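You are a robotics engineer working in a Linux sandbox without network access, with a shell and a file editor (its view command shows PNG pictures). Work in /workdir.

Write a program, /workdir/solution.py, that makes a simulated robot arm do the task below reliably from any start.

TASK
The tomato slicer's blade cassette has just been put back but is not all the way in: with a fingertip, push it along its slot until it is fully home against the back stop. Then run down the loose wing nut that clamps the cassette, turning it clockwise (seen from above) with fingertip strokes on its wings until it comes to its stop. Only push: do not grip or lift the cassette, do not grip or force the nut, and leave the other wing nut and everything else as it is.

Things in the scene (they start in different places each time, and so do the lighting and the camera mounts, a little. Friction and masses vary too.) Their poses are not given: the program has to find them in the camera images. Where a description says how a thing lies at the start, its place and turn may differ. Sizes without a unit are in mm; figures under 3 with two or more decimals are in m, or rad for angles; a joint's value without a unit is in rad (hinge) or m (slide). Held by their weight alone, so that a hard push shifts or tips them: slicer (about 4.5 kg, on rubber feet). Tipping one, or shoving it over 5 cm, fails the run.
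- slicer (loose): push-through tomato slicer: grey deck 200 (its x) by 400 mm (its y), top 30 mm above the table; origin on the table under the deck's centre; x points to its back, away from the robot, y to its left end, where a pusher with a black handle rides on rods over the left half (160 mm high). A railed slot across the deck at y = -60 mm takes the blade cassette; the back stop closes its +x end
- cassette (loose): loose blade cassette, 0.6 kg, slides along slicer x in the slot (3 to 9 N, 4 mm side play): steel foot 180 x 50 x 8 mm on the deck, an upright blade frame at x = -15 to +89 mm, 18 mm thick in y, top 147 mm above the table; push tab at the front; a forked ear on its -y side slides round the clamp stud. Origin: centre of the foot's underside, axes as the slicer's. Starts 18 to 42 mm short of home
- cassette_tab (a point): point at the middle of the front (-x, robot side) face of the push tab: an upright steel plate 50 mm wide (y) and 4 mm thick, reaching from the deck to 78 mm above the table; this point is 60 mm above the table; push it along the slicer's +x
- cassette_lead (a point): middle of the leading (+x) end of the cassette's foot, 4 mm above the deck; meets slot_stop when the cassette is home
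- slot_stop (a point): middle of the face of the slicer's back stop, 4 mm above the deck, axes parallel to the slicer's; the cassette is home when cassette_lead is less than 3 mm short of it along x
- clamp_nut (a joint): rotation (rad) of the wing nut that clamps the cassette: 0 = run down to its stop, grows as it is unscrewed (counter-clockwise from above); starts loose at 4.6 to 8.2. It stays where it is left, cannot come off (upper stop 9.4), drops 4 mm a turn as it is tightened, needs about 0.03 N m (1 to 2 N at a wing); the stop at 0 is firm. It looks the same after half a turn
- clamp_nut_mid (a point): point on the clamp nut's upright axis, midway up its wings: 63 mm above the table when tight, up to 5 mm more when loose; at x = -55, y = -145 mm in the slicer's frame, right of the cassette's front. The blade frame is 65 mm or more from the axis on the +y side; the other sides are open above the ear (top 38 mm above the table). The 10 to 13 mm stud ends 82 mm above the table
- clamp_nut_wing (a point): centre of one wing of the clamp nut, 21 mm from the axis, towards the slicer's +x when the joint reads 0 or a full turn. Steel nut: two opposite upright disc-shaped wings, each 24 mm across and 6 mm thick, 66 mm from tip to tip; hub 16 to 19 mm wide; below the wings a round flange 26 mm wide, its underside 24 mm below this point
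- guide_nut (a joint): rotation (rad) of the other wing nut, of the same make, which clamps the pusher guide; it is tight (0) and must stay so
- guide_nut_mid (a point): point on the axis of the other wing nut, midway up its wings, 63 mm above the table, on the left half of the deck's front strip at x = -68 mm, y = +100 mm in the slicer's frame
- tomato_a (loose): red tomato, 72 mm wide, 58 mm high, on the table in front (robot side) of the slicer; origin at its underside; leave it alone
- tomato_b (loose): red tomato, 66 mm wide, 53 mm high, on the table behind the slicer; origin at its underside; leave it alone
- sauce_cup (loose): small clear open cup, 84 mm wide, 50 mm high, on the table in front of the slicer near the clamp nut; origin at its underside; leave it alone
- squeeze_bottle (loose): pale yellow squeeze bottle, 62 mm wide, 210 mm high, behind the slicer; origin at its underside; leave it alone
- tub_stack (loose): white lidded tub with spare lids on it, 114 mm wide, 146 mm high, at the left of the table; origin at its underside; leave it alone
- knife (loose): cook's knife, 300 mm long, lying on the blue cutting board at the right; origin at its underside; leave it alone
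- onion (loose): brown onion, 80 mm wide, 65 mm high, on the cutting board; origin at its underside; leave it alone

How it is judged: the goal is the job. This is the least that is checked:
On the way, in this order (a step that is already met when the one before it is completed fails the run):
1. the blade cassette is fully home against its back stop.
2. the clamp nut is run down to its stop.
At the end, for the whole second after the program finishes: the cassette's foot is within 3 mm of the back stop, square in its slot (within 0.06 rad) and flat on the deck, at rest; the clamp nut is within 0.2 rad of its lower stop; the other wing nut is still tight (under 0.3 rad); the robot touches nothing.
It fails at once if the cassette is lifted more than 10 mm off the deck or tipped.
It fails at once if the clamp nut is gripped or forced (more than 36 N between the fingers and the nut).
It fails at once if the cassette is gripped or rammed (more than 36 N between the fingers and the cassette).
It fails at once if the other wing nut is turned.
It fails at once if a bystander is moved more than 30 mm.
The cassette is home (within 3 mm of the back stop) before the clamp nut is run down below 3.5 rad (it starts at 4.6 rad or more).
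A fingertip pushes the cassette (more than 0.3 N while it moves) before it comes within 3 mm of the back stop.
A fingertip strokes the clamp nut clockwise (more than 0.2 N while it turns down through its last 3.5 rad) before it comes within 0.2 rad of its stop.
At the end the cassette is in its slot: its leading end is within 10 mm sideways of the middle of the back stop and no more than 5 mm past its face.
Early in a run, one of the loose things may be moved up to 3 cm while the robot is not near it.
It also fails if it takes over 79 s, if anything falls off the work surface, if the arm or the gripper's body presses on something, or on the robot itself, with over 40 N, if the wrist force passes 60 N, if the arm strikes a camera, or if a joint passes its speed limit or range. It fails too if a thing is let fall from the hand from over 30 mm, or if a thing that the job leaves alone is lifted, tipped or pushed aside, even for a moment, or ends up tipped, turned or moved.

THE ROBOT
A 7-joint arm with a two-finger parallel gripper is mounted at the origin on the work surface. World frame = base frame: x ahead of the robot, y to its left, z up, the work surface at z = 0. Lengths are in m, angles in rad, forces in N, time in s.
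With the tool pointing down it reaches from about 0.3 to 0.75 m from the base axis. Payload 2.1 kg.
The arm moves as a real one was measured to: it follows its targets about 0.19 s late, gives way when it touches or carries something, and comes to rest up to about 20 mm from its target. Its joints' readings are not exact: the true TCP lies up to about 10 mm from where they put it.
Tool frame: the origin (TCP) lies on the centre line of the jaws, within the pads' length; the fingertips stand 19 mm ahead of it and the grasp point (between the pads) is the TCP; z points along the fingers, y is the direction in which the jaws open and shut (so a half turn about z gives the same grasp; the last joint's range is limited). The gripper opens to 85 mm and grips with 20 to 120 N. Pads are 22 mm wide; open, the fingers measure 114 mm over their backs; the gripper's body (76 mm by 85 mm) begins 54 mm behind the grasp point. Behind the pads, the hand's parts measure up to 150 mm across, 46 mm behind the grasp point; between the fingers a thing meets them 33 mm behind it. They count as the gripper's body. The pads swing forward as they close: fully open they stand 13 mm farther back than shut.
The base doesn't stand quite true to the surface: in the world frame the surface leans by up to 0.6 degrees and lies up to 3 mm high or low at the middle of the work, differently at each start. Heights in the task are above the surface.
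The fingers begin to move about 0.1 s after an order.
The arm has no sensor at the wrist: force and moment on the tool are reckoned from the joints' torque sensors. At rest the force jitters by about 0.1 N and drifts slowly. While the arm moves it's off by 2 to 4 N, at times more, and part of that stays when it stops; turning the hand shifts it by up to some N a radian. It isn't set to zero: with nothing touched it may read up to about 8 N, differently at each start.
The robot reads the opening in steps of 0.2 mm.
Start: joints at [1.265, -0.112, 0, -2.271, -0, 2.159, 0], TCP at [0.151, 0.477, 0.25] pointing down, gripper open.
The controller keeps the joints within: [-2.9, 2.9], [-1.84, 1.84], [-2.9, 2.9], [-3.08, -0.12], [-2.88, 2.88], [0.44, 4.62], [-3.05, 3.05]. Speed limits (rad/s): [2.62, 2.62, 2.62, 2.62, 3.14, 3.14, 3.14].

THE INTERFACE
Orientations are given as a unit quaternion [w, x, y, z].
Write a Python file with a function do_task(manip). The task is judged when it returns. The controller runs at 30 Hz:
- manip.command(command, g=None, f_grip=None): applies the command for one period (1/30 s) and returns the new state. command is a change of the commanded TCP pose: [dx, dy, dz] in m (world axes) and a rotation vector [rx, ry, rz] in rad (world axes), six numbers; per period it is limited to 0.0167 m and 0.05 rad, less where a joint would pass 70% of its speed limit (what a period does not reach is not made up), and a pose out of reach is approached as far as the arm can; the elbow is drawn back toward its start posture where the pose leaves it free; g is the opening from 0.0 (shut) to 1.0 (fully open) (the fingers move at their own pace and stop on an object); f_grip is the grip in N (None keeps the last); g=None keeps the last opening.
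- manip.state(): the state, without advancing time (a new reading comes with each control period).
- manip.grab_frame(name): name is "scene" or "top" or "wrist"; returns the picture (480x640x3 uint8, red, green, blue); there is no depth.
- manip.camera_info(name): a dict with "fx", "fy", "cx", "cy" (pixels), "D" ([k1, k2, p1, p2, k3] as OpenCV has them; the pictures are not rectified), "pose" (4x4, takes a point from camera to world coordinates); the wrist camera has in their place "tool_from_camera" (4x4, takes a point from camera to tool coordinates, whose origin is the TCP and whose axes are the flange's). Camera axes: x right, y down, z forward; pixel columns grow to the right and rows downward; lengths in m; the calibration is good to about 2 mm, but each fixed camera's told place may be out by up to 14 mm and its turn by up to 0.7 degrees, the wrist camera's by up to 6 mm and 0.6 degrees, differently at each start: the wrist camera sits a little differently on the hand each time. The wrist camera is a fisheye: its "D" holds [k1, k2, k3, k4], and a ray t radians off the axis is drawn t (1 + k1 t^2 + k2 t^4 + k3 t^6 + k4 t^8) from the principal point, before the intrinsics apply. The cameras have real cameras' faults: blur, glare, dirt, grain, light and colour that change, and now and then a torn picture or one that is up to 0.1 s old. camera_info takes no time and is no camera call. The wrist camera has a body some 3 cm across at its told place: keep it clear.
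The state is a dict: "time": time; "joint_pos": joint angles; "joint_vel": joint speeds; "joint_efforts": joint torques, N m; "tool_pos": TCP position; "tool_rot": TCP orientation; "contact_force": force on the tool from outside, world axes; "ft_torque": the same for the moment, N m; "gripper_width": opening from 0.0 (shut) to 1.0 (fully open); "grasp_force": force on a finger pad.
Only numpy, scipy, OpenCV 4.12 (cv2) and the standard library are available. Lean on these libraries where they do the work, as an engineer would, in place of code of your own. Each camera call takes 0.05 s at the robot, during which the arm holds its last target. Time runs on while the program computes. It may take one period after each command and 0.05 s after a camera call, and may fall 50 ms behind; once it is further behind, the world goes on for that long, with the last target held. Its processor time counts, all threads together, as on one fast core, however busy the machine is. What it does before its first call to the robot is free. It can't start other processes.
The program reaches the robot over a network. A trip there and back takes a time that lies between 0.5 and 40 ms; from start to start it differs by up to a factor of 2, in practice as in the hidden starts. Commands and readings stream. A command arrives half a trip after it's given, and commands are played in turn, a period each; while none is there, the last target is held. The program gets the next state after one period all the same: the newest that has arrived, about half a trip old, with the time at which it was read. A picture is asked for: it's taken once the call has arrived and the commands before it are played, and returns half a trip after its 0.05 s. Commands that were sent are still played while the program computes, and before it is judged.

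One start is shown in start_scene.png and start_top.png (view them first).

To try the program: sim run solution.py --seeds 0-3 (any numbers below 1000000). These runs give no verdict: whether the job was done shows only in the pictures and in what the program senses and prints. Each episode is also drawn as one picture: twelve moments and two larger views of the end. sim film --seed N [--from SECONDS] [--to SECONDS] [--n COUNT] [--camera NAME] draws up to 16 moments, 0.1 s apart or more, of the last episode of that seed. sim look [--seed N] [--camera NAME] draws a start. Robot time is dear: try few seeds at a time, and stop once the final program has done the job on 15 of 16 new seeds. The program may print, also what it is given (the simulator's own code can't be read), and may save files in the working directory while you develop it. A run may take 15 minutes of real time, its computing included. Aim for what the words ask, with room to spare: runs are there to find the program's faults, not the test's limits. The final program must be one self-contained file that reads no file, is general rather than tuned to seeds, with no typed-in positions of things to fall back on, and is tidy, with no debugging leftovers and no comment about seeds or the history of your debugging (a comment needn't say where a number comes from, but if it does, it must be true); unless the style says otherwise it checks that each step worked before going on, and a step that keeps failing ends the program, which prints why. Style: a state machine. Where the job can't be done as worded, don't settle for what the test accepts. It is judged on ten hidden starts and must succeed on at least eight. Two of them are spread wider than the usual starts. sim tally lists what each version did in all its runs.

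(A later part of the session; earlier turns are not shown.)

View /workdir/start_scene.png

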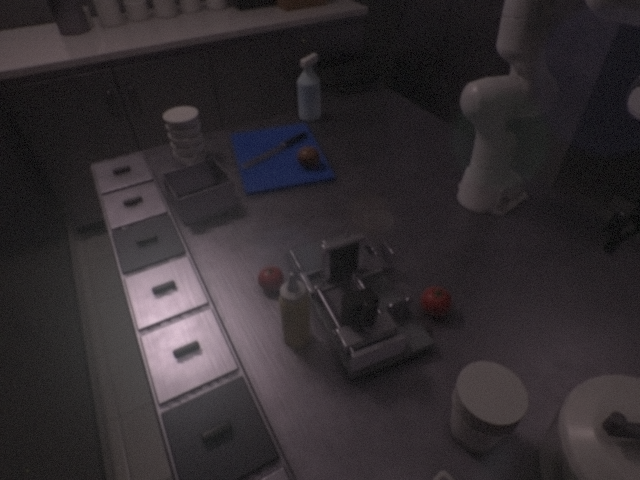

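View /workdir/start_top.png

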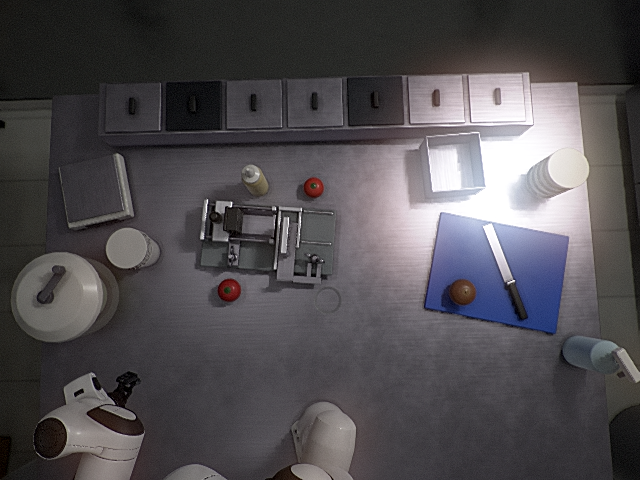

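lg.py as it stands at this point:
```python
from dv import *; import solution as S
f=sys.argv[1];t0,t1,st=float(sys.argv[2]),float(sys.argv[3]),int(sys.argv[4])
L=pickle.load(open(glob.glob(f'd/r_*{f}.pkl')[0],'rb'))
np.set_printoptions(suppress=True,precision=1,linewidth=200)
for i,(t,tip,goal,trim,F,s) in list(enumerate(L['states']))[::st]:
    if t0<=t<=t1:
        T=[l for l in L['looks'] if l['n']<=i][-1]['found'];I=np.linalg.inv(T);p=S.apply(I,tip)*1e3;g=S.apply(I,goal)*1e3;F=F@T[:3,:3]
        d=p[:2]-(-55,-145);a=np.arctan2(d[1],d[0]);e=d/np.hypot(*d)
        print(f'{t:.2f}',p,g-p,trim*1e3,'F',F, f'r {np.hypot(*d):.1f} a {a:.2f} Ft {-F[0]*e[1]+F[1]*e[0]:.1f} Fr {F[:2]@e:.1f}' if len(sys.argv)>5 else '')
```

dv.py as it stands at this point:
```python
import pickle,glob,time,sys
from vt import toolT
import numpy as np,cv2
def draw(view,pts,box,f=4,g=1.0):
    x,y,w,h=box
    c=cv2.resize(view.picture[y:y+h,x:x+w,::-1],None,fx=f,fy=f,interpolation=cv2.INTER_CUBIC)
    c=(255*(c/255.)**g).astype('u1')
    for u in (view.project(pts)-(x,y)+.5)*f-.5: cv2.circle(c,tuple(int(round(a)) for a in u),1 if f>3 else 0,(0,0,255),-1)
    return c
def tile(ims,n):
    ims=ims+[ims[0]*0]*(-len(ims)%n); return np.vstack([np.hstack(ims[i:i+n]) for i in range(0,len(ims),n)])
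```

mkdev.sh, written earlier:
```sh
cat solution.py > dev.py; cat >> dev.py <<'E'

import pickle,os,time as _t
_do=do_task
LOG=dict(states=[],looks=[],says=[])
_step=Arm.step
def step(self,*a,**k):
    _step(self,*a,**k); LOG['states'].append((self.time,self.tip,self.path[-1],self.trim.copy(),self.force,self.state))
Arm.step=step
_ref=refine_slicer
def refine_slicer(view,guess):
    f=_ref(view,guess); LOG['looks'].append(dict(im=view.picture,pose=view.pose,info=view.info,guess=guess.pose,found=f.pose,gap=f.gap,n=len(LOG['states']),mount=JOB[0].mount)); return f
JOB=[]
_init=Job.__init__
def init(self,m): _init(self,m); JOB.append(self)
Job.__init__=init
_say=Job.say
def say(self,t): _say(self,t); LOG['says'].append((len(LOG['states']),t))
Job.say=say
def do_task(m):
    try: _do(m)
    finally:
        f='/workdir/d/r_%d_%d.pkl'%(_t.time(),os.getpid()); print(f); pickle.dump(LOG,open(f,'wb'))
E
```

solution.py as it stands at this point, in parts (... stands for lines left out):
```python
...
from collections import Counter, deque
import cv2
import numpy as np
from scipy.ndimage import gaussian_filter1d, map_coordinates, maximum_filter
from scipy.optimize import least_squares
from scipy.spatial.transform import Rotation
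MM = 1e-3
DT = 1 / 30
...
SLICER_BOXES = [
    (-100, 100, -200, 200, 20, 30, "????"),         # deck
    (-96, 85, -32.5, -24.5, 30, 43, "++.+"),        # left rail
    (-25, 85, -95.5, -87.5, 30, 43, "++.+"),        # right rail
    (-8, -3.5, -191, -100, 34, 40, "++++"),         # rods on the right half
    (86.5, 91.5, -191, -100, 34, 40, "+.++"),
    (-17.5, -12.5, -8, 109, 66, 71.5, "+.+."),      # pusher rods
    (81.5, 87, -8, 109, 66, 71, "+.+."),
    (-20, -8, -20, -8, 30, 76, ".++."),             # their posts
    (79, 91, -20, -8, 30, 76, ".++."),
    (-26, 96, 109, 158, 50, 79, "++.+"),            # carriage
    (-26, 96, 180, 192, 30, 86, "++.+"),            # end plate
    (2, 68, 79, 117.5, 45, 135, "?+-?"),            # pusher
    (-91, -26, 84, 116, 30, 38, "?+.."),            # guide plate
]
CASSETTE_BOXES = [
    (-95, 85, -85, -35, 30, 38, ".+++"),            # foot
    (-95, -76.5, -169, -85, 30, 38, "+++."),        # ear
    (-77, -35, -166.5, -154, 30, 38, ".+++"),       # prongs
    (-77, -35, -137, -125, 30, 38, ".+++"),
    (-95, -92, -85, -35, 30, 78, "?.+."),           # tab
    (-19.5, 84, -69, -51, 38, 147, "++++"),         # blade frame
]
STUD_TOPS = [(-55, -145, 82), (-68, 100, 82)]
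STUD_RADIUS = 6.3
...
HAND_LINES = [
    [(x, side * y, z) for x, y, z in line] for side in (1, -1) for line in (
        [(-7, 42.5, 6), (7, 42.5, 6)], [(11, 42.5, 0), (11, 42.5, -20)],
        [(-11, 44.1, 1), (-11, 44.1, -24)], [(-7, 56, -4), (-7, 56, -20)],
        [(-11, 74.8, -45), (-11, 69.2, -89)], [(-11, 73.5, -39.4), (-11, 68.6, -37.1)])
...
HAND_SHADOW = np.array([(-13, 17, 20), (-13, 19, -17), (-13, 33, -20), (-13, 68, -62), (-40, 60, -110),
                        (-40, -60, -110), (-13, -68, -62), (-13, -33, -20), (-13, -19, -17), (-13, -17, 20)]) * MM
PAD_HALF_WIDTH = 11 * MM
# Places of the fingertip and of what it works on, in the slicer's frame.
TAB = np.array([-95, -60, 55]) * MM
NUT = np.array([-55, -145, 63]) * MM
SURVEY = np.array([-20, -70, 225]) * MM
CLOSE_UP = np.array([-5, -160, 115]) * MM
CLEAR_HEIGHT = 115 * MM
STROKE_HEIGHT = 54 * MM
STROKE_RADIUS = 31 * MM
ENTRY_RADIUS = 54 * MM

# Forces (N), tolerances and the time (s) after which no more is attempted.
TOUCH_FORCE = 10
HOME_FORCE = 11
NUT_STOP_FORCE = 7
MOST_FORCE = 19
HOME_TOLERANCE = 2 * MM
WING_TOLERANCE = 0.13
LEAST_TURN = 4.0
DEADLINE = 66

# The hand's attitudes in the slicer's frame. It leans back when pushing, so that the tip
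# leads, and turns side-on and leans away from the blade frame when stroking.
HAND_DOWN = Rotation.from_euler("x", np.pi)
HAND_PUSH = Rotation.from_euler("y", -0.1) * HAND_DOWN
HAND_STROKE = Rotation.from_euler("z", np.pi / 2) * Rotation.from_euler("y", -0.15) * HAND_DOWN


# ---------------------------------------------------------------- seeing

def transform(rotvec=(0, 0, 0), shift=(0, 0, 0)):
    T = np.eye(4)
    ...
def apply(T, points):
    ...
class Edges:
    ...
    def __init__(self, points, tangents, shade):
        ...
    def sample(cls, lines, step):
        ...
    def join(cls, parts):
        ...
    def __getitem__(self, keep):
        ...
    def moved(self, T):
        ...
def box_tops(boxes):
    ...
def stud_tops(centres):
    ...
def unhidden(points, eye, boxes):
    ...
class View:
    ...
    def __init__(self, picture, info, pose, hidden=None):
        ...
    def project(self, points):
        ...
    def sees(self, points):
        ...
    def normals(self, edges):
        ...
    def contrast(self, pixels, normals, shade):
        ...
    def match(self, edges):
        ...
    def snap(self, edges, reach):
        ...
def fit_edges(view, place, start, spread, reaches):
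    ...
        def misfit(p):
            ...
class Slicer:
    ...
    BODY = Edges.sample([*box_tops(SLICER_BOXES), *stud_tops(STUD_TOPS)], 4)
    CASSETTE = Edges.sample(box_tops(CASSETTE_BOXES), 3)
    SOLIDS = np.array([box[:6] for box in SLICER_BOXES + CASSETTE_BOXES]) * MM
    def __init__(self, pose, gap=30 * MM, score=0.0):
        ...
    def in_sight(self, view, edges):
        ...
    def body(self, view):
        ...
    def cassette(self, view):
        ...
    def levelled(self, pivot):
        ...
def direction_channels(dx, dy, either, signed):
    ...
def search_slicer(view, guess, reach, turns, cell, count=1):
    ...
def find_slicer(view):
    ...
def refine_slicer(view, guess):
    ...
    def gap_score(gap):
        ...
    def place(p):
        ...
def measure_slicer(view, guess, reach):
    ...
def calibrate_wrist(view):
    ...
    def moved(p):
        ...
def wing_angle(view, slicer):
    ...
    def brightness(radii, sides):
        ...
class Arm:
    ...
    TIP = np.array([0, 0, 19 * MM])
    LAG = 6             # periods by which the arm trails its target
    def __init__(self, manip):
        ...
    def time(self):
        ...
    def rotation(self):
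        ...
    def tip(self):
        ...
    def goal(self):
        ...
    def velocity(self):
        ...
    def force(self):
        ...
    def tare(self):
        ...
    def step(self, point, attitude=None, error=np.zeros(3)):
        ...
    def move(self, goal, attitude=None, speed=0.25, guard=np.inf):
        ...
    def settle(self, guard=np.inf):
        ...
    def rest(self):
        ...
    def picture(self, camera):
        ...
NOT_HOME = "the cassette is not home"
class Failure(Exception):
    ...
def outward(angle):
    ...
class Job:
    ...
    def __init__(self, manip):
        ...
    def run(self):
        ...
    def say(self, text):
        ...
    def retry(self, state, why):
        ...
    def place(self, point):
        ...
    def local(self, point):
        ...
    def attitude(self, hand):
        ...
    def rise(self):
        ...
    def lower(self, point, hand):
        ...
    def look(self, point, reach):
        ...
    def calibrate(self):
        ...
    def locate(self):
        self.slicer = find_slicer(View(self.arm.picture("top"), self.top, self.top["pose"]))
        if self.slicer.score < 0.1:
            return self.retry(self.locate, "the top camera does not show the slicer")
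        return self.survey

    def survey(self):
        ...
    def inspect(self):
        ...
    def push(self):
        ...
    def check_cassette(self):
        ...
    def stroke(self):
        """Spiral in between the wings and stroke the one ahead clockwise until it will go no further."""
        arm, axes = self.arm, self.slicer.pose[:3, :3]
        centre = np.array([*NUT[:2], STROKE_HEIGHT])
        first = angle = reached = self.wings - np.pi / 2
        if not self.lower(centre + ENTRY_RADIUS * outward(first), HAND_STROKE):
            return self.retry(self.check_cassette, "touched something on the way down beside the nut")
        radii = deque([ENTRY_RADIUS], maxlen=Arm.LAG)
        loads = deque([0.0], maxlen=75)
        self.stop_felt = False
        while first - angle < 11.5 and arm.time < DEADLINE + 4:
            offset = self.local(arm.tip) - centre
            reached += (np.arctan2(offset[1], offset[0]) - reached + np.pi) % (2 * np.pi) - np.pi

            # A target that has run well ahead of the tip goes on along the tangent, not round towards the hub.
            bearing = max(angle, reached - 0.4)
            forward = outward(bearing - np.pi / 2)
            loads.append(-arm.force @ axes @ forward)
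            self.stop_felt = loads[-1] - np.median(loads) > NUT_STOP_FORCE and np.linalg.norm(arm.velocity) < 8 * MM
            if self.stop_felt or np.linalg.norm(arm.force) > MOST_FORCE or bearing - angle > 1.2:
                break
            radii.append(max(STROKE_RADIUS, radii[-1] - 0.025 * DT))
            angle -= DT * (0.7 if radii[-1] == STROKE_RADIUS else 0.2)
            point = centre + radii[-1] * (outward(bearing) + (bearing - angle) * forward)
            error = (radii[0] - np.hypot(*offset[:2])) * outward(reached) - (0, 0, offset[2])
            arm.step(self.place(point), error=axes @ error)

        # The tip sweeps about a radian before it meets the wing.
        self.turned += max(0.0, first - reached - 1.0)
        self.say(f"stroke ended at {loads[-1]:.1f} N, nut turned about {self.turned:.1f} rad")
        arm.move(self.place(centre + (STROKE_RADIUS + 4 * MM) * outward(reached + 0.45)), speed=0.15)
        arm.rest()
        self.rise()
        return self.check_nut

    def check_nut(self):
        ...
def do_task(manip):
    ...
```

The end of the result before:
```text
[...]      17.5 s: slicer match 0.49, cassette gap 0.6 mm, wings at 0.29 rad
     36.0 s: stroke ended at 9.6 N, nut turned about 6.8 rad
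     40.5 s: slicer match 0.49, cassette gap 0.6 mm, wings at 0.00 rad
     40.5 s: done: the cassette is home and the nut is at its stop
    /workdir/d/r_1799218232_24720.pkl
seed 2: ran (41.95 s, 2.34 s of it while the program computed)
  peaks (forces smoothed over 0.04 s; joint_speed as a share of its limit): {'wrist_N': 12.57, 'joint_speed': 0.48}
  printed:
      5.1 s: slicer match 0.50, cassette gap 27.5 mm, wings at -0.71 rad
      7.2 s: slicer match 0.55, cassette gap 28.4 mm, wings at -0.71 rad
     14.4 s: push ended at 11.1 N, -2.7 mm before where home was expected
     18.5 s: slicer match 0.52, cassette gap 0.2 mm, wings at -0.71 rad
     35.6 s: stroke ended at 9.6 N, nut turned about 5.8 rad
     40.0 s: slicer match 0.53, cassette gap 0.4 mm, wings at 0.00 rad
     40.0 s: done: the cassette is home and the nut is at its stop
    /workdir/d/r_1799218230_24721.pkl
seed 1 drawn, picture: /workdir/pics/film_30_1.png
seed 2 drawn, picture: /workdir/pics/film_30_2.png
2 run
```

```bash
cd /workdir; python3 lg.py 24720 19.5 38 6 1; sim film --seed 1 --from 22 --to 37 --n 16 --camera wrist
```

View /workdir/pics/film_30_1.png

```text
19.57 [ -24.9 -193.   105.4] [-11.7  -0.6   9.3] [ 0.1  0.  -0.5] F [ 5.9 -0.1 -1.1] r 56.6 a -1.01 Ft 4.9 Fr 3.2
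19.77 [ -30.8 -197.2  104.8] [-8.4  0.9  9.8] [ 0.1  0.  -0.5] F [ 6.3 -0.3 -1.3] r 57.6 a -1.14 Ft 5.6 Fr 2.9
19.98 [ -34.7 -199.5  104.3] [-5.   2.6 10.2] [ 0.1  0.  -0.5] F [ 7.4  0.3 -0.6] r 58.2 a -1.21 Ft 7.1 Fr 2.3
20.18 [ -35.6 -199.6  104.3] [-4.1  2.8 10.3] [ 0.1  0.  -0.5] F [ 7.2  0.9 -1.2] r 57.9 a -1.23 Ft 7.1 Fr 1.6
20.38 [ -35.6 -199.4  104.3] [-4.   2.6  9.2] [ 0.1  0.  -0.5] F [ 0.1  0.1 -0.4] r 57.8 a -1.23 Ft 0.1 Fr -0.0
20.57 [ -35.6 -199.3  104.3] [-4.1  2.6  2. ] [ 0.1  0.  -0.5] F [ 0.2 -0.2 -0.3] r 57.7 a -1.23 Ft 0.1 Fr 0.3
20.77 [ -36.8 -198.6  103.3] [-3.   2.1 -8.9] [ 0.1  0.  -0.5] F [-0.2 -0.7  0.8] r 56.6 a -1.24 Ft -0.4 Fr 0.6
20.98 [ -41.3 -196.6   95.9] [  1.5   0.3 -15.4] [ 0.1  0.  -0.5] F [ 0.1 -0.3  1.2] r 53.4 a -1.31 Ft 0.0 Fr 0.3
21.18 [ -42.7 -196.1   82.3] [  2.8  -0.  -15. ] [ 0.1  0.  -0.5] F [ 0.2 -1.2  0.6] r 52.5 a -1.33 Ft -0.1 Fr 1.2
21.38 [ -43.  -196.    67.8] [  3.1   0.1 -10.3] [ 0.1  0.  -0.5] F [-0.3 -0.   1.4] r 52.4 a -1.34 Ft -0.3 Fr -0.1
21.57 [ -43.1 -196.    57.1] [ 3.2  0.1 -3.5] [ 0.1  0.  -0.5] F [0.1 0.  1.3] r 52.4 a -1.34 Ft 0.1 Fr 0.0
21.77 [ -43.3 -195.9   52.5] [3.5 0.  1.1] [ 0.1  0.  -0.5] F [-0.4 -0.2  1.1] r 52.2 a -1.35 Ft -0.4 Fr 0.1
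21.98 [ -43.2 -196.    52.4] [3.3 0.1 1.2] [ 0.9  0.3 -0.2] F [-0.2 -0.2  1.3] r 52.3 a -1.34 Ft -0.3 Fr 0.2
22.18 [ -43.1 -195.8   52.4] [ 3.2 -0.1  1.1] [1.6 0.5 0. ] F [-0.2 -0.2  1.2] r 52.2 a -1.34 Ft -0.3 Fr 0.2
22.38 [ -43.  -195.4   52.4] [ 3.1 -0.5  1.1] [2.4 0.7 0.3] F [-0.2 -0.5  1.3] r 51.8 a -1.34 Ft -0.3 Fr 0.4
22.57 [ -42.9 -195.3   52.5] [ 3.  -0.6  1.1] [3.1 0.8 0.6] F [-0.3 -0.4  1.4] r 51.7 a -1.33 Ft -0.4 Fr 0.3
22.77 [ -42.3 -195.5   52.9] [1.3 1.  0.7] [3.6 0.8 0.8] F [ 0.2 -0.1 -0.1] r 52.0 a -1.32 Ft 0.2 Fr 0.1
22.98 [ -42.  -194.9   53. ] [-2.2  4.7  0.7] [3.7 0.7 1. ] F [ 0.3 -0.1 -0.1] r 51.6 a -1.32 Ft 0.3 Fr 0.2
23.18 [ -41.5 -191.5   52.8] [-5.5  5.8  1. ] [3.3 1.3 1.1] F [ 0.2 -0.3 -0. ] r 48.4 a -1.29 Ft 0.1 Fr 0.4
23.38 [ -42.8 -185.2   50.4] [-6.6  4.2  3.4] [2.9 2.  1.5] F [ 0.4 -1.2 -0.3] r 42.0 a -1.28 Ft 0.0 Fr 1.3
23.57 [ -44.7 -179.8   48.7] [-6.9  3.6  5.2] [2.6 2.3 2.6] F [ 0.9 -0.3 -0.8] r 36.4 a -1.28 Ft 0.8 Fr 0.5
23.77 [ -46.3 -176.1   51.1] [-9.2  0.9  2.9] [2.3 2.7 3.7] F [ 1.1 -0.8 -1.5] r 32.3 a -1.30 Ft 0.8 Fr 1.1
23.98 [ -49.9 -174.    53.2] [-9.9 -0.7  0.8] [2.2 2.9 4.1] F [ 1.5 -0.5 -1.8] r 29.5 a -1.40 Ft 1.4 Fr 0.7
24.18 [ -54.2 -173.1   52.4] [-9.8 -0.7  1.6] [2.4 2.6 4.3] F [ 0.6 -0.2 -1.1] r 28.1 a -1.54 Ft 0.6 Fr 0.2
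24.38 [ -58.  -172.3   51.5] [-10.1  -0.    2.6] [2.5 2.1 4.8] F [ 0.7  0.2 -0.8] r 27.5 a -1.68 Ft 0.7 Fr -0.3
24.57 [ -61.9 -171.9   52.5] [-10.    1.7   1.6] [2.6 1.5 5.3] F [ 1.3  0.1 -1.5] r 27.8 a -1.82 Ft 1.2 Fr -0.5
24.77 [ -66.  -171.1   53.6] [-9.4  3.4  0.5] [2.6 1.  5.6] F [ 1.3  0.1 -1. ] r 28.3 a -1.97 Ft 1.1 Fr -0.6
24.98 [ -70.4 -170.1   53.3] [-8.   5.4  0.9] [2.5 0.6 5.7] F [ 1.5 -0.5 -1.2] r 29.5 a -2.12 Ft 1.6 Fr -0.4
25.18 [ -74.1 -167.5   52.9] [-7.   6.3  1.3] [2.5 0.4 5.9] F [ 1.9 -0.6 -0.6] r 29.5 a -2.27 Ft 1.9 Fr -0.8
25.38 [ -76.7 -163.7   53.5] [-6.5  6.3  0.9] [2.3 0.1 6.2] F [ 1.3 -0.3 -0.9] r 28.6 a -2.43 Ft 1.1 Fr -0.8
25.57 [ -78.  -161.5   54. ] [-6.8  8.1  0.4] [ 2.1 -0.3  6.3] F [ 2.1 -1.4 -2.1] r 28.3 a -2.52 Ft 2.4 Fr -0.9
25.77 [ -79.6 -159.2   54. ] [-6.2 10.   0.4] [ 1.7 -0.8  6.4] F [ 2.7 -1.7 -1.4] r 28.4 a -2.62 Ft 2.8 Fr -1.6
25.98 [ -81.  -155.8   54.2] [-5.3 11.   0.4] [ 1.3 -1.2  6.4] F [ 2.5 -1.8 -1.9] r 28.1 a -2.75 Ft 2.6 Fr -1.6
26.18 [ -81.6 -152.9   54.3] [-4.4 12.4  0.3] [ 0.8 -1.6  6.5] F [ 1.8 -3.  -2.2] r 27.8 a -2.85 Ft 3.4 Fr -0.8
26.38 [ -82.7 -149.4   54.5] [-2.5 13.2  0.1] [ 0.1 -2.   6.5] F [ 2.1 -3.1 -2. ] r 28.1 a -2.98 Ft 3.4 Fr -1.6
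26.57 [ -84.2 -145.1   54.5] [ 0.4 13.   0.2] [-0.4 -2.3  6.5] F [ 1.  -3.4 -2. ] r 29.2 a -3.14 Ft 3.4 Fr -1.0
26.77 [ -84.1 -140.8   54.5] [ 2.3 12.6  0.2] [-0.8 -2.4  6.5] F [ 0.4 -3.4 -1. ] r 29.4 a 3.00 Ft 3.3 Fr -0.9
26.98 [ -83.4 -137.9   54.6] [ 3.9 13.3  0.2] [-1.3 -2.5  6.5] F [ 0.  -4.  -1.7] r 29.2 a 2.90 Ft 3.9 Fr -1.0
27.18 [ -82.9 -134.1   54.7] [ 6.4 12.7  0.1] [-1.8 -2.5  6.5] F [-0.3 -4.3 -1.3] r 29.9 a 2.77 Ft 4.1 Fr -1.3
27.38 [ -82.3 -129.6   54.8] [ 9.2 11.   0.1] [-2.1 -2.5  6.5] F [-0.5 -3.  -1.8] r 31.3 a 2.63 Ft 2.9 Fr -1.0
27.57 [ -81.8 -125.5   54.8] [12.4  9.1  0.1] [-2.  -2.5  6.5] F [-0.8 -2.5 -1.5] r 33.1 a 2.51 Ft 2.5 Fr -0.8
27.77 [ -80.4 -122.7   55.6] [14.9  8.2 -0.6] [-1.6 -2.6  6.4] F [-1.  -2.  -1.4] r 33.7 a 2.42 Ft 2.2 Fr -0.6
27.98 [ -77.5 -120.7   57.2] [16.2  7.4 -2.2] [-1.2 -2.8  6.1] F [-1.2 -0.8 -2.6] r 33.2 a 2.32 Ft 1.4 Fr 0.3
28.18 [ -73.9 -119.1   58. ] [16.9  6.5 -3.1] [-0.9 -3.   5.4] F [-1.1 -1.5 -2. ] r 32.1 a 2.20 Ft 1.8 Fr -0.6
28.38 [ -70.3 -118.5   57.7] [17.7  6.1 -2.8] [-1.  -2.9  4.7] F [-2.3 -2.1 -0.4] r 30.6 a 2.09 Ft 3.0 Fr -0.7
28.57 [ -67.  -118.3   57.4] [18.8  5.5 -2.5] [-1.3 -2.6  4.1] F [-3.6 -2.6  0.2] r 29.2 a 1.99 Ft 4.3 Fr -0.9
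28.77 [ -63.4 -116.8   56.5] [19.5  2.8 -1.7] [-1.7 -2.1  3.5] F [-3.3 -1.5 -0.9] r 29.4 a 1.86 Ft 3.6 Fr -0.5
28.98 [ -58.4 -114.6   55.8] [18.6 -1.5 -1. ] [-2.  -1.7  3.2] F [-2.2 -0.2 -1.4] r 30.6 a 1.68 Ft 2.2 Fr 0.1
29.18 [ -52.6 -115.1   55.5] [16.3 -3.8 -0.8] [-2.1 -1.4  3.1] F [-1.3  1.1 -1.4] r 30.0 a 1.49 Ft 1.4 Fr 1.0
29.38 [ -47.4 -116.8   55.3] [14.3 -5.2 -0.6] [-2.1 -0.8  2.9] F [-3.3  1.3 -0.3] r 29.2 a 1.31 Ft 3.5 Fr 0.4
29.57 [ -43.9 -118.    55.1] [13.7 -7.3 -0.5] [-2.1 -0.2  2.8] F [-2.3  1.4 -0.1] r 29.2 a 1.18 Ft 2.7 Fr 0.4
29.77 [ -39.6 -119.7   55.2] [11.8 -9.4 -0.7] [-2.   0.3  2.7] F [-2.5  1.1 -0.8] r 29.6 a 1.03 Ft 2.7 Fr -0.4
29.98 [ -35.8 -122.3   55.2] [  9.8 -10.7  -0.7] [-1.9  0.8  2.6] F [-2.   1.5 -1. ] r 29.7 a 0.87 Ft 2.5 Fr -0.1
30.18 [ -33.4 -125.    55.1] [  8.6 -12.2  -0.6] [-1.7  1.2  2.5] F [-2.8  2.1 -0.1] r 29.4 a 0.75 Ft 3.5 Fr -0.6
30.38 [ -32.1 -127.3   54.9] [  8.2 -14.2  -0.5] [-1.4  1.6  2.4] F [-2.3  3.3 -0.6] r 29.0 a 0.66 Ft 4.0 Fr 0.2
30.57 [ -29.7 -130.    54.9] [  6.  -15.8  -0.6] [-1.   2.   2.3] F [-0.7  3.4 -0.9] r 29.4 a 0.54 Ft 3.3 Fr 1.1
30.77 [ -27.5 -133.6   54.9] [  3.2 -16.7  -0.7] [-0.8  2.3  2.2] F [-0.6  3.4 -1. ] r 29.8 a 0.39 Ft 3.4 Fr 0.8
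30.98 [ -26.7 -137.9   54.8] [  1.2 -16.6  -0.7] [-0.5  2.5  2.1] F [ 0.1  2.5 -0.8] r 29.2 a 0.25 Ft 2.4 Fr 0.7
31.18 [ -27.5 -140.8   54.6] [  0.5 -17.8  -0.5] [0.  2.7 2. ] F [-0.4  3.3 -0.8] r 27.8 a 0.15 Ft 3.4 Fr 0.1
31.38 [ -27.  -144.2   54.8] [ -2.1 -18.3  -0.7] [0.7 3.  2. ] F [-0.4  2.3 -1. ] r 28.0 a 0.03 Ft 2.4 Fr -0.4
31.57 [ -26.9 -149.2   54.8] [ -5.2 -16.6  -0.8] [1.3 3.1 1.8] F [-0.3  2.1 -0.7] r 28.4 a -0.15 Ft 2.0 Fr -0.6
31.77 [ -27.7 -154.2   54.7] [ -7.9 -14.5  -0.7] [1.8 3.2 1.7] F [-0.2  2.6 -1.1] r 28.8 a -0.32 Ft 2.4 Fr -1.0
31.98 [ -28.4 -158.6   54.6] [-10.7 -12.5  -0.6] [2.1 3.1 1.6] F [ 0.4  2.9 -1. ] r 29.8 a -0.47 Ft 2.8 Fr -0.9
32.17 [ -29.4 -162.3   54.4] [-13.7 -10.9  -0.5] [2.1 3.1 1.5] F [ 0.5  2.  -0.9] r 30.9 a -0.59 Ft 2.0 Fr -0.7
32.38 [ -31.8 -165.    53.1] [-15.3  -9.8   0.9] [2.  3.2 1.5] F [1.  1.6 0.3] r 30.6 a -0.71 Ft 1.8 Fr -0.3
32.58 [ -35.  -167.2   51.2] [-16.4  -8.5   2.7] [2.  3.2 1.9] F [0.7 1.2 0.7] r 29.9 a -0.84 Ft 1.3 Fr -0.4
32.77 [ -38.1 -168.6   50.2] [-17.7  -7.5   3.8] [2.1 3.1 2.7] F [0.8 1.1 0.5] r 29.0 a -0.95 Ft 1.3 Fr -0.4
32.98 [ -42.4 -169.    50.2] [-17.9  -6.8   3.7] [2.4 2.8 3.6] F [ 2.   0.7 -1.1] r 27.1 a -1.09 Ft 2.1 Fr 0.4
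33.17 [ -45.9 -169.9   51.1] [-18.8  -5.    2.9] [3.  2.2 4.5] F [ 1.7  0.6 -1.9] r 26.5 a -1.22 Ft 1.8 Fr 0.0
33.38 [ -49.7 -171.1   52.3] [-19.1  -2.2   1.8] [3.4 1.5 5. ] F [ 2.   0.2 -1.4] r 26.6 a -1.37 Ft 2.0 Fr 0.2
33.58 [ -54.4 -171.    52.9] [-18.3   0.2   1.2] [3.8 0.7 5.4] F [ 1.8  0.4 -1.6] r 26.0 a -1.55 Ft 1.8 Fr -0.4
33.77 [ -59.3 -170.1   53.3] [-16.8   2.3   0.9] [ 4.1 -0.3  5.6] F [ 2.7 -0.2 -1.7] r 25.5 a -1.74 Ft 2.7 Fr -0.2
33.98 [ -64.1 -169.    53.6] [-15.    4.6   0.6] [ 4.1 -1.5  5.8] F [ 2.2 -0.7 -1.6] r 25.7 a -1.93 Ft 2.4 Fr -0.1
34.17 [ -68.6 -168.2   54. ] [-13.    7.3   0.3] [ 4.  -2.5  5.8] F [ 3.  -0.9 -1.4] r 26.9 a -2.10 Ft 3.0 Fr -0.7
34.38 [ -72.4 -167.7   54.1] [-11.3  10.6   0.2] [ 3.9 -3.1  5.8] F [ 2.2 -1.4 -0.6] r 28.5 a -2.22 Ft 2.5 Fr -0.2
34.58 [ -76.1 -166.3   54. ] [-9.2 13.3  0.4] [ 3.8 -3.4  5.9] F [ 1.8 -1.3 -0.4] r 29.9 a -2.35 Ft 2.3 Fr -0.3
34.77 [ -78.4 -162.8   53.9] [-7.8 14.1  0.6] [ 3.7 -3.5  5.9] F [ 1.4 -2.  -1.3] r 29.4 a -2.49 Ft 2.4 Fr 0.1
34.98 [ -80.  -158.9   53.9] [-6.6 14.6  0.6] [ 3.4 -3.8  6. ] F [ 1.7 -2.4 -0.9] r 28.6 a -2.63 Ft 3.0 Fr -0.4
35.17 [ -81.2 -155.7   54. ] [-5.1 15.7  0.6] [ 3.  -4.2  6.1] F [ 1.6 -1.6 -0.5] r 28.3 a -2.75 Ft 2.1 Fr -0.9
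35.38 [ -81.3 -154.8   54.1] [-4.8 19.2  0.6] [ 2.5 -4.6  6.2] F [ 1.6 -3.5 -1. ] r 28.1 a -2.79 Ft 3.9 Fr -0.3
35.58 [ -81.3 -154.6   54.1] [-4.7 23.3  0.6] [ 2.  -5.1  6.2] F [ 1.3 -5.5 -1.4] r 28.0 a -2.79 Ft 5.6 Fr 0.7
35.77 [ -81.3 -154.3   54.1] [-4.5 27.3  0.7] [ 1.5 -5.5  6.3] F [ 1.3 -7.2 -1.4] r 27.9 a -2.80 Ft 7.2 Fr 1.2
35.98 [ -81.2 -154.1   54.2] [-4.2 31.4  0.7] [ 0.9 -6.   6.3] F [ 1.3 -9.  -1.3] r 27.8 a -2.81 Ft 9.0 Fr 1.8
36.17 [ -81.2 -153.9   54.2] [-3.  23.1  0.5] [ 0.7 -6.1  6.4] F [  1.  -10.8  -1.6] r 27.7 a -2.82 Ft 10.5 Fr 2.5
36.38 [ -81.4 -154.9   54.2] [ 0.8 -5.   0.1] [ 0.7 -6.1  6.4] F [ 1.7 -3.7 -1. ] r 28.1 a -2.78 Ft 4.1 Fr -0.3
36.58 [ -81.9 -162.5   54.5] [ 2.6 -7.  -0.4] [ 0.7 -6.1  6.4] F [ 0.2  1.  -1.7] r 32.1 a -2.56 Ft -0.8 Fr -0.7
36.77 [ -82.3 -174.    56.1] [ 3.   4.4 -2. ] [ 0.7 -6.1  6.4] F [-0.  -0.  -0.5] r 39.8 a -2.33 Ft 0.0 Fr 0.0
36.98 [ -82.2 -174.8   56.3] [ 2.9  5.3 -2.2] [ 0.7 -6.1  6.4] F [-0.2  0.2 -0.7] r 40.4 a -2.31 Ft -0.3 Fr -0.0
37.17 [ -82.3 -174.8   56.3] [3.  5.2 2.3] [ 0.7 -6.1  6.4] F [-0.1 -0.  -0.6] r 40.4 a -2.31 Ft -0.0 Fr 0.1
37.38 [ -81.6 -174.3   58. ] [ 2.4  4.3 26.6] [ 0.7 -6.1  6.4] F [-0.2 -0.  -1.8] r 39.6 a -2.31 Ft -0.1 Fr 0.1
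37.58 [ -77.7 -172.9   75.8] [-1.4  2.5 34.8] [ 0.7 -6.1  6.4] F [ 0.  -0.  -2.6] r 36.0 a -2.25 Ft 0.0 Fr -0.0
37.77 [ -74.8 -172.7  105.4] [-4.3  2.3  9.7] [ 0.7 -6.1  6.4] F [ 0.1 -0.3 -1. ] r 34.0 a -2.19 Ft 0.3 Fr 0.1
37.98 [ -74.7 -172.9  117.5] [-4.4  2.5 -2.4] [ 0.7 -6.1  6.4] F [ 0.4  0.8 -0.9] r 34.2 a -2.19 Ft -0.1 Fr -0.9
picture: /workdir/pics/part_0_1.png
```

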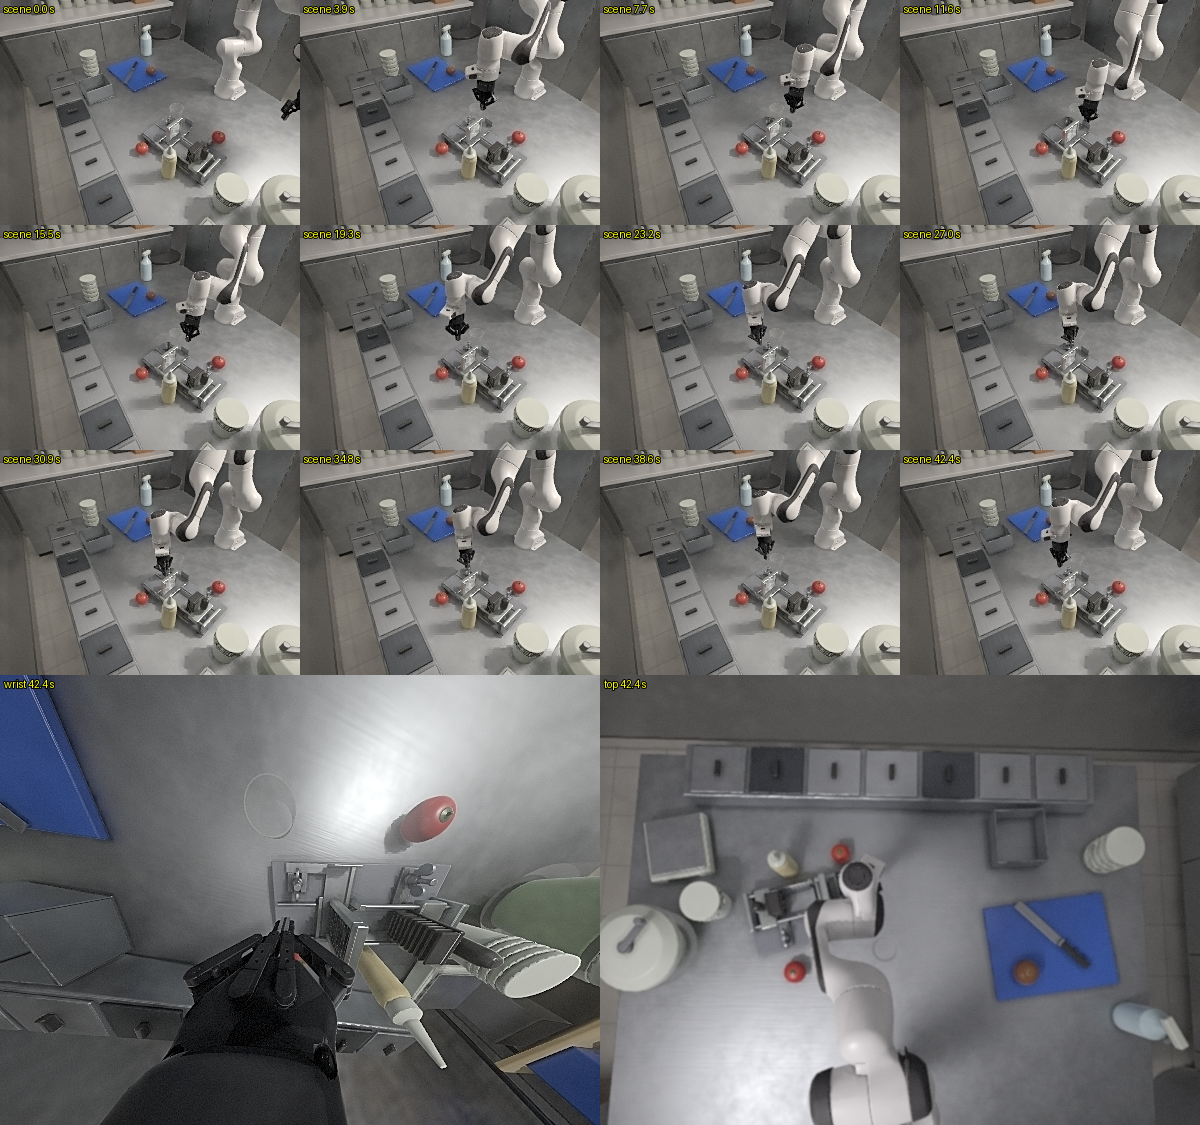

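```bash
cd /workdir; python3 - <<'E'
s=open('solution.py').read()
s=s.replace('STROKE_RADIUS = 31 * MM\n','STROKE_RADIUS = 33 * MM\nCORNER_CUT = 2 * MM         # how far inside its target the trailing tip circles\n')
s=s.replace('point = centre + radii[-1] * (outward','point = centre + (radii[-1] + CORNER_CUT) * (outward').replace('"y", -0.15)','"y", -0.18)')
s=s.replace('(STROKE_RADIUS + 4 * MM) * outward(reached + 0.45)','STROKE_RADIUS * outward(reached + 0.45)')
s=s.replace('self.slicer.score < 0.1:','self.slicer.score < 0.17:')
open('solution.py','w').write(s)
E
cat > st.py <<'E'
from dv import *; import solution as S
np.set_printoptions(suppress=True,precision=1,linewidth=200)
for f in sorted(glob.glob('d/r_*'))[-int(sys.argv[1]):]:
    L=pickle.load(open(f,'rb'));St=L['states'];o=f[-9:-4]
    for n,t in L['says']:
        if 'ended' not in t: continue
        l=[l for l in L['looks'] if l['n']<n][-1];T=S.Slicer(l['found']).levelled(St[l['n']-1][1]).pose
        P=S.apply(np.linalg.inv(T),np.array([s[1] for s in St[l['n']:n]]))*1e3;F=np.array([s[4] for s in St[l['n']:n]])@T[:3,:3]
        if 'push' in t: o+=f' push {P[-1]-(-106,-60,55)} F{F[-1]}'
        else:
            d=P-(-55,-145,54);r=np.hypot(d[:,0],d[:,1]);i=np.argmax(r<34);e=d[i:,:2]/r[i:,None];Fr=(F[i:,:2]*e).sum(1)
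            o+=f' | stop {d[-1]} F{F[-1]} r {r[i:].min():.1f}..{r[i:].max():.1f} z {d[i:,2].min():.1f}..{d[i:,2].max():.1f} Fr {Fr[:-30].min():.1f}..{Fr[:-30].max():.1f} Fmax {np.linalg.norm(F[i:-35],axis=1).max():.1f}'
    print(o)
E
sh mkdev.sh; sim run dev.py --seeds 3-8 | grep -v -e printed -e drawn; python3 st.py 8
```

```text
seed 3: ran (43.34 s, 2.38 s of it while the program computed)
  peaks (forces smoothed over 0.04 s; joint_speed as a share of its limit): {'wrist_N': 13.26, 'joint_speed': 0.49}
      4.1 s: slicer match 0.53, cassette gap 39.8 mm, wings at 0.97 rad
      6.2 s: slicer match 0.52, cassette gap 40.0 mm, wings at 0.97 rad
     14.1 s: push ended at 11.2 N, -3.5 mm before where home was expected
     18.4 s: slicer match 0.50, cassette gap 0.6 mm, wings at 0.97 rad
     37.0 s: stroke ended at 9.2 N, nut turned about 7.5 rad
     41.3 s: slicer match 0.50, cassette gap 0.5 mm, wings at 0.03 rad
     41.3 s: done: the cassette is home and the nut is at its stop
    /workdir/d/r_1799218332_27769.pkl
seed 4: ran (54.72 s, 2.78 s of it while the program computed)
  peaks (forces smoothed over 0.04 s; joint_speed as a share of its limit): {'wrist_N': 15.56, 'joint_speed': 0.49}
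      4.4 s: slicer match 0.52, cassette gap 27.1 mm, wings at 1.44 rad
      6.5 s: slicer match 0.44, cassette gap 27.8 mm, wings at 1.44 rad
     14.0 s: push ended at 11.0 N, -3.5 mm before where home was expected
     18.3 s: slicer match 0.39, cassette gap 3.9 mm, wings at 1.44 rad
     18.3 s: the cassette is not home
     24.7 s: push ended at 14.1 N, -3.0 mm before where home was expected
     29.1 s: slicer match 0.39, cassette gap 0.1 mm, wings at 1.44 rad
     48.4 s: stroke ended at 9.9 N, nut turned about 8.0 rad
     52.7 s: slicer match 0.42, cassette gap 0.0 mm, wings at 0.00 rad
     52.7 s: done: the cassette is home and the nut is at its stop
    /workdir/d/r_1799218341_27772.pkl
seed 5: ran (43.48 s, 2.38 s of it while the program computed)
  peaks (forces smoothed over 0.04 s; joint_speed as a share of its limit): {'wrist_N': 11.73, 'joint_speed': 0.48}
      4.2 s: slicer match 0.53, cassette gap 34.8 mm, wings at 1.36 rad
      6.4 s: slicer match 0.52, cassette gap 36.5 mm, wings at 1.36 rad
     13.8 s: push ended at 11.0 N, -3.4 mm before where home was expected
     18.0 s: slicer match 0.52, cassette gap 0.8 mm, wings at 1.36 rad
     37.1 s: stroke ended at 10.0 N, nut turned about 7.9 rad
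     41.5 s: slicer match 0.53, cassette gap 0.6 mm, wings at 0.00 rad
     41.5 s: done: the cassette is home and the nut is at its stop
    /workdir/d/r_1799218328_27771.pkl
seed 6: ran (41.55 s, 2.35 s of it while the program computed)
  peaks (forces smoothed over 0.04 s; joint_speed as a share of its limit): {'wrist_N': 12.89, 'joint_speed': 0.51}
      3.9 s: slicer match 0.54, cassette gap 17.6 mm, wings at 0.76 rad
      6.0 s: slicer match 0.47, cassette gap 18.9 mm, wings at 0.76 rad
     12.8 s: push ended at 11.2 N, -3.1 mm before where home was expected
     16.9 s: slicer match 0.45, cassette gap 0.2 mm, wings at 0.76 rad
     35.2 s: stroke ended at 9.2 N, nut turned about 7.3 rad
     39.6 s: slicer match 0.46, cassette gap -0.0 mm, wings at 0.00 rad
     39.6 s: done: the cassette is home and the nut is at its stop
    /workdir/d/r_1799218329_27773.pkl
seed 7: ran (41.73 s, 2.26 s of it while the program computed)
  peaks (forces smoothed over 0.04 s; joint_speed as a share of its limit): {'wrist_N': 13.13, 'joint_speed': 0.5}
      4.1 s: slicer match 0.54, cassette gap 29.8 mm, wings at 0.47 rad
      6.2 s: slicer match 0.51, cassette gap 29.5 mm, wings at 0.47 rad
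     13.6 s: push ended at 11.1 N, -2.6 mm before where home was expected
     17.7 s: slicer match 0.50, cassette gap 0.5 mm, wings at 0.47 rad
     35.4 s: stroke ended at 8.8 N, nut turned about 7.0 rad
     39.8 s: slicer match 0.50, cassette gap 0.5 mm, wings at 0.03 rad
     39.8 s: done: the cassette is home and the nut is at its stop
    /workdir/d/r_1799218371_30297.pkl
seed 8: ran (39.49 s, 2.4 s of it while the program computed)
  peaks (forces smoothed over 0.04 s; joint_speed as a share of its limit): {'wrist_N': 13.3, 'joint_speed': 0.5}
      3.9 s: slicer match 0.55, cassette gap 20.7 mm, wings at -1.31 rad
      6.0 s: slicer match 0.51, cassette gap 21.3 mm, wings at -1.31 rad
     12.9 s: push ended at 11.3 N, -2.9 mm before where home was expected
     17.3 s: slicer match 0.47, cassette gap 0.2 mm, wings at -1.31 rad
     33.1 s: stroke ended at 9.5 N, nut turned about 5.2 rad
     37.5 s: slicer match 0.48, cassette gap 0.3 mm, wings at 0.00 rad
     37.5 s: done: the cassette is home and the nut is at its stop
    /workdir/d/r_1799218371_30300.pkl
6 run
24721 push [ 2.7 -0.1  0.2] F[-11.1   0.7   5.1] | stop [-25.7 -10.7  -0.2] F[ 2.6 -9.6 -2.5] r 27.1..57.2 z -3.8..53.2 Fr -4.4..2.2 Fmax 5.1
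24720 push [ 3.5 -0.4  0. ] F[-11.1  -0.7   6.1] | stop [-26.   -9.8  -0.2] F[ 1.2 -9.6 -1.1] r 26.2..33.9 z -3.8..3.1 Fr -1.5..1.5 Fmax 4.6
27771 push [ 3.4 -0.4  0.2] F[-11.   -0.7   5.1] | stop [-30.2 -10.   -0.2] F[  2.  -10.2  -1.4] r 30.3..36.4 z -3.9..3.3 Fr -2.3..2.5 Fmax 5.3
27773 push [ 3.1  0.2 -0.1] F[-11.2  -1.1   5.8] | stop [-30.2 -10.1  -0.2] F[ 0.2 -9.2 -0.8] r 30.5..36.3 z -3.9..3.3 Fr -2.1..1.7 Fmax 4.0
27769 push [ 3.5 -0.6  0.4] F[-11.2   0.3   5.6] | stop [-30.  -10.9  -0.2] F[-0.  -9.2 -1.2] r 30.2..36.1 z -3.9..3.5 Fr -1.7..1.3 Fmax 4.1
27772 push [ 3.5 -0.1  0.1] F[-11.    1.    5.4] push [ 3.  -0.4 -0.1] F[-14.1  -0.9   6.2] | stop [-30.2 -10.3  -0.2] F[  0.6 -10.   -1.6] r 30.8..36.5 z -3.9..3.6 Fr -1.5..1.1 Fmax 3.8
30297 push [2.6 0.  0.3] F[-11.1   0.9   5.8] | stop [-29.9 -10.   -0.2] F[ 0.2 -8.8 -0.8] r 30.8..36.4 z -4.1..3.4 Fr -1.8..1.0 Fmax 5.0
30300 push [ 2.9 -0.4  0.1] F[-11.3  -1.7   6. ] | stop [-30.6 -10.7  -0.1] F[ 0.1 -9.5 -1.3] r 16.1..58.6 z -3.6..53.3 Fr -1.7..5.1 Fmax 8.8
```

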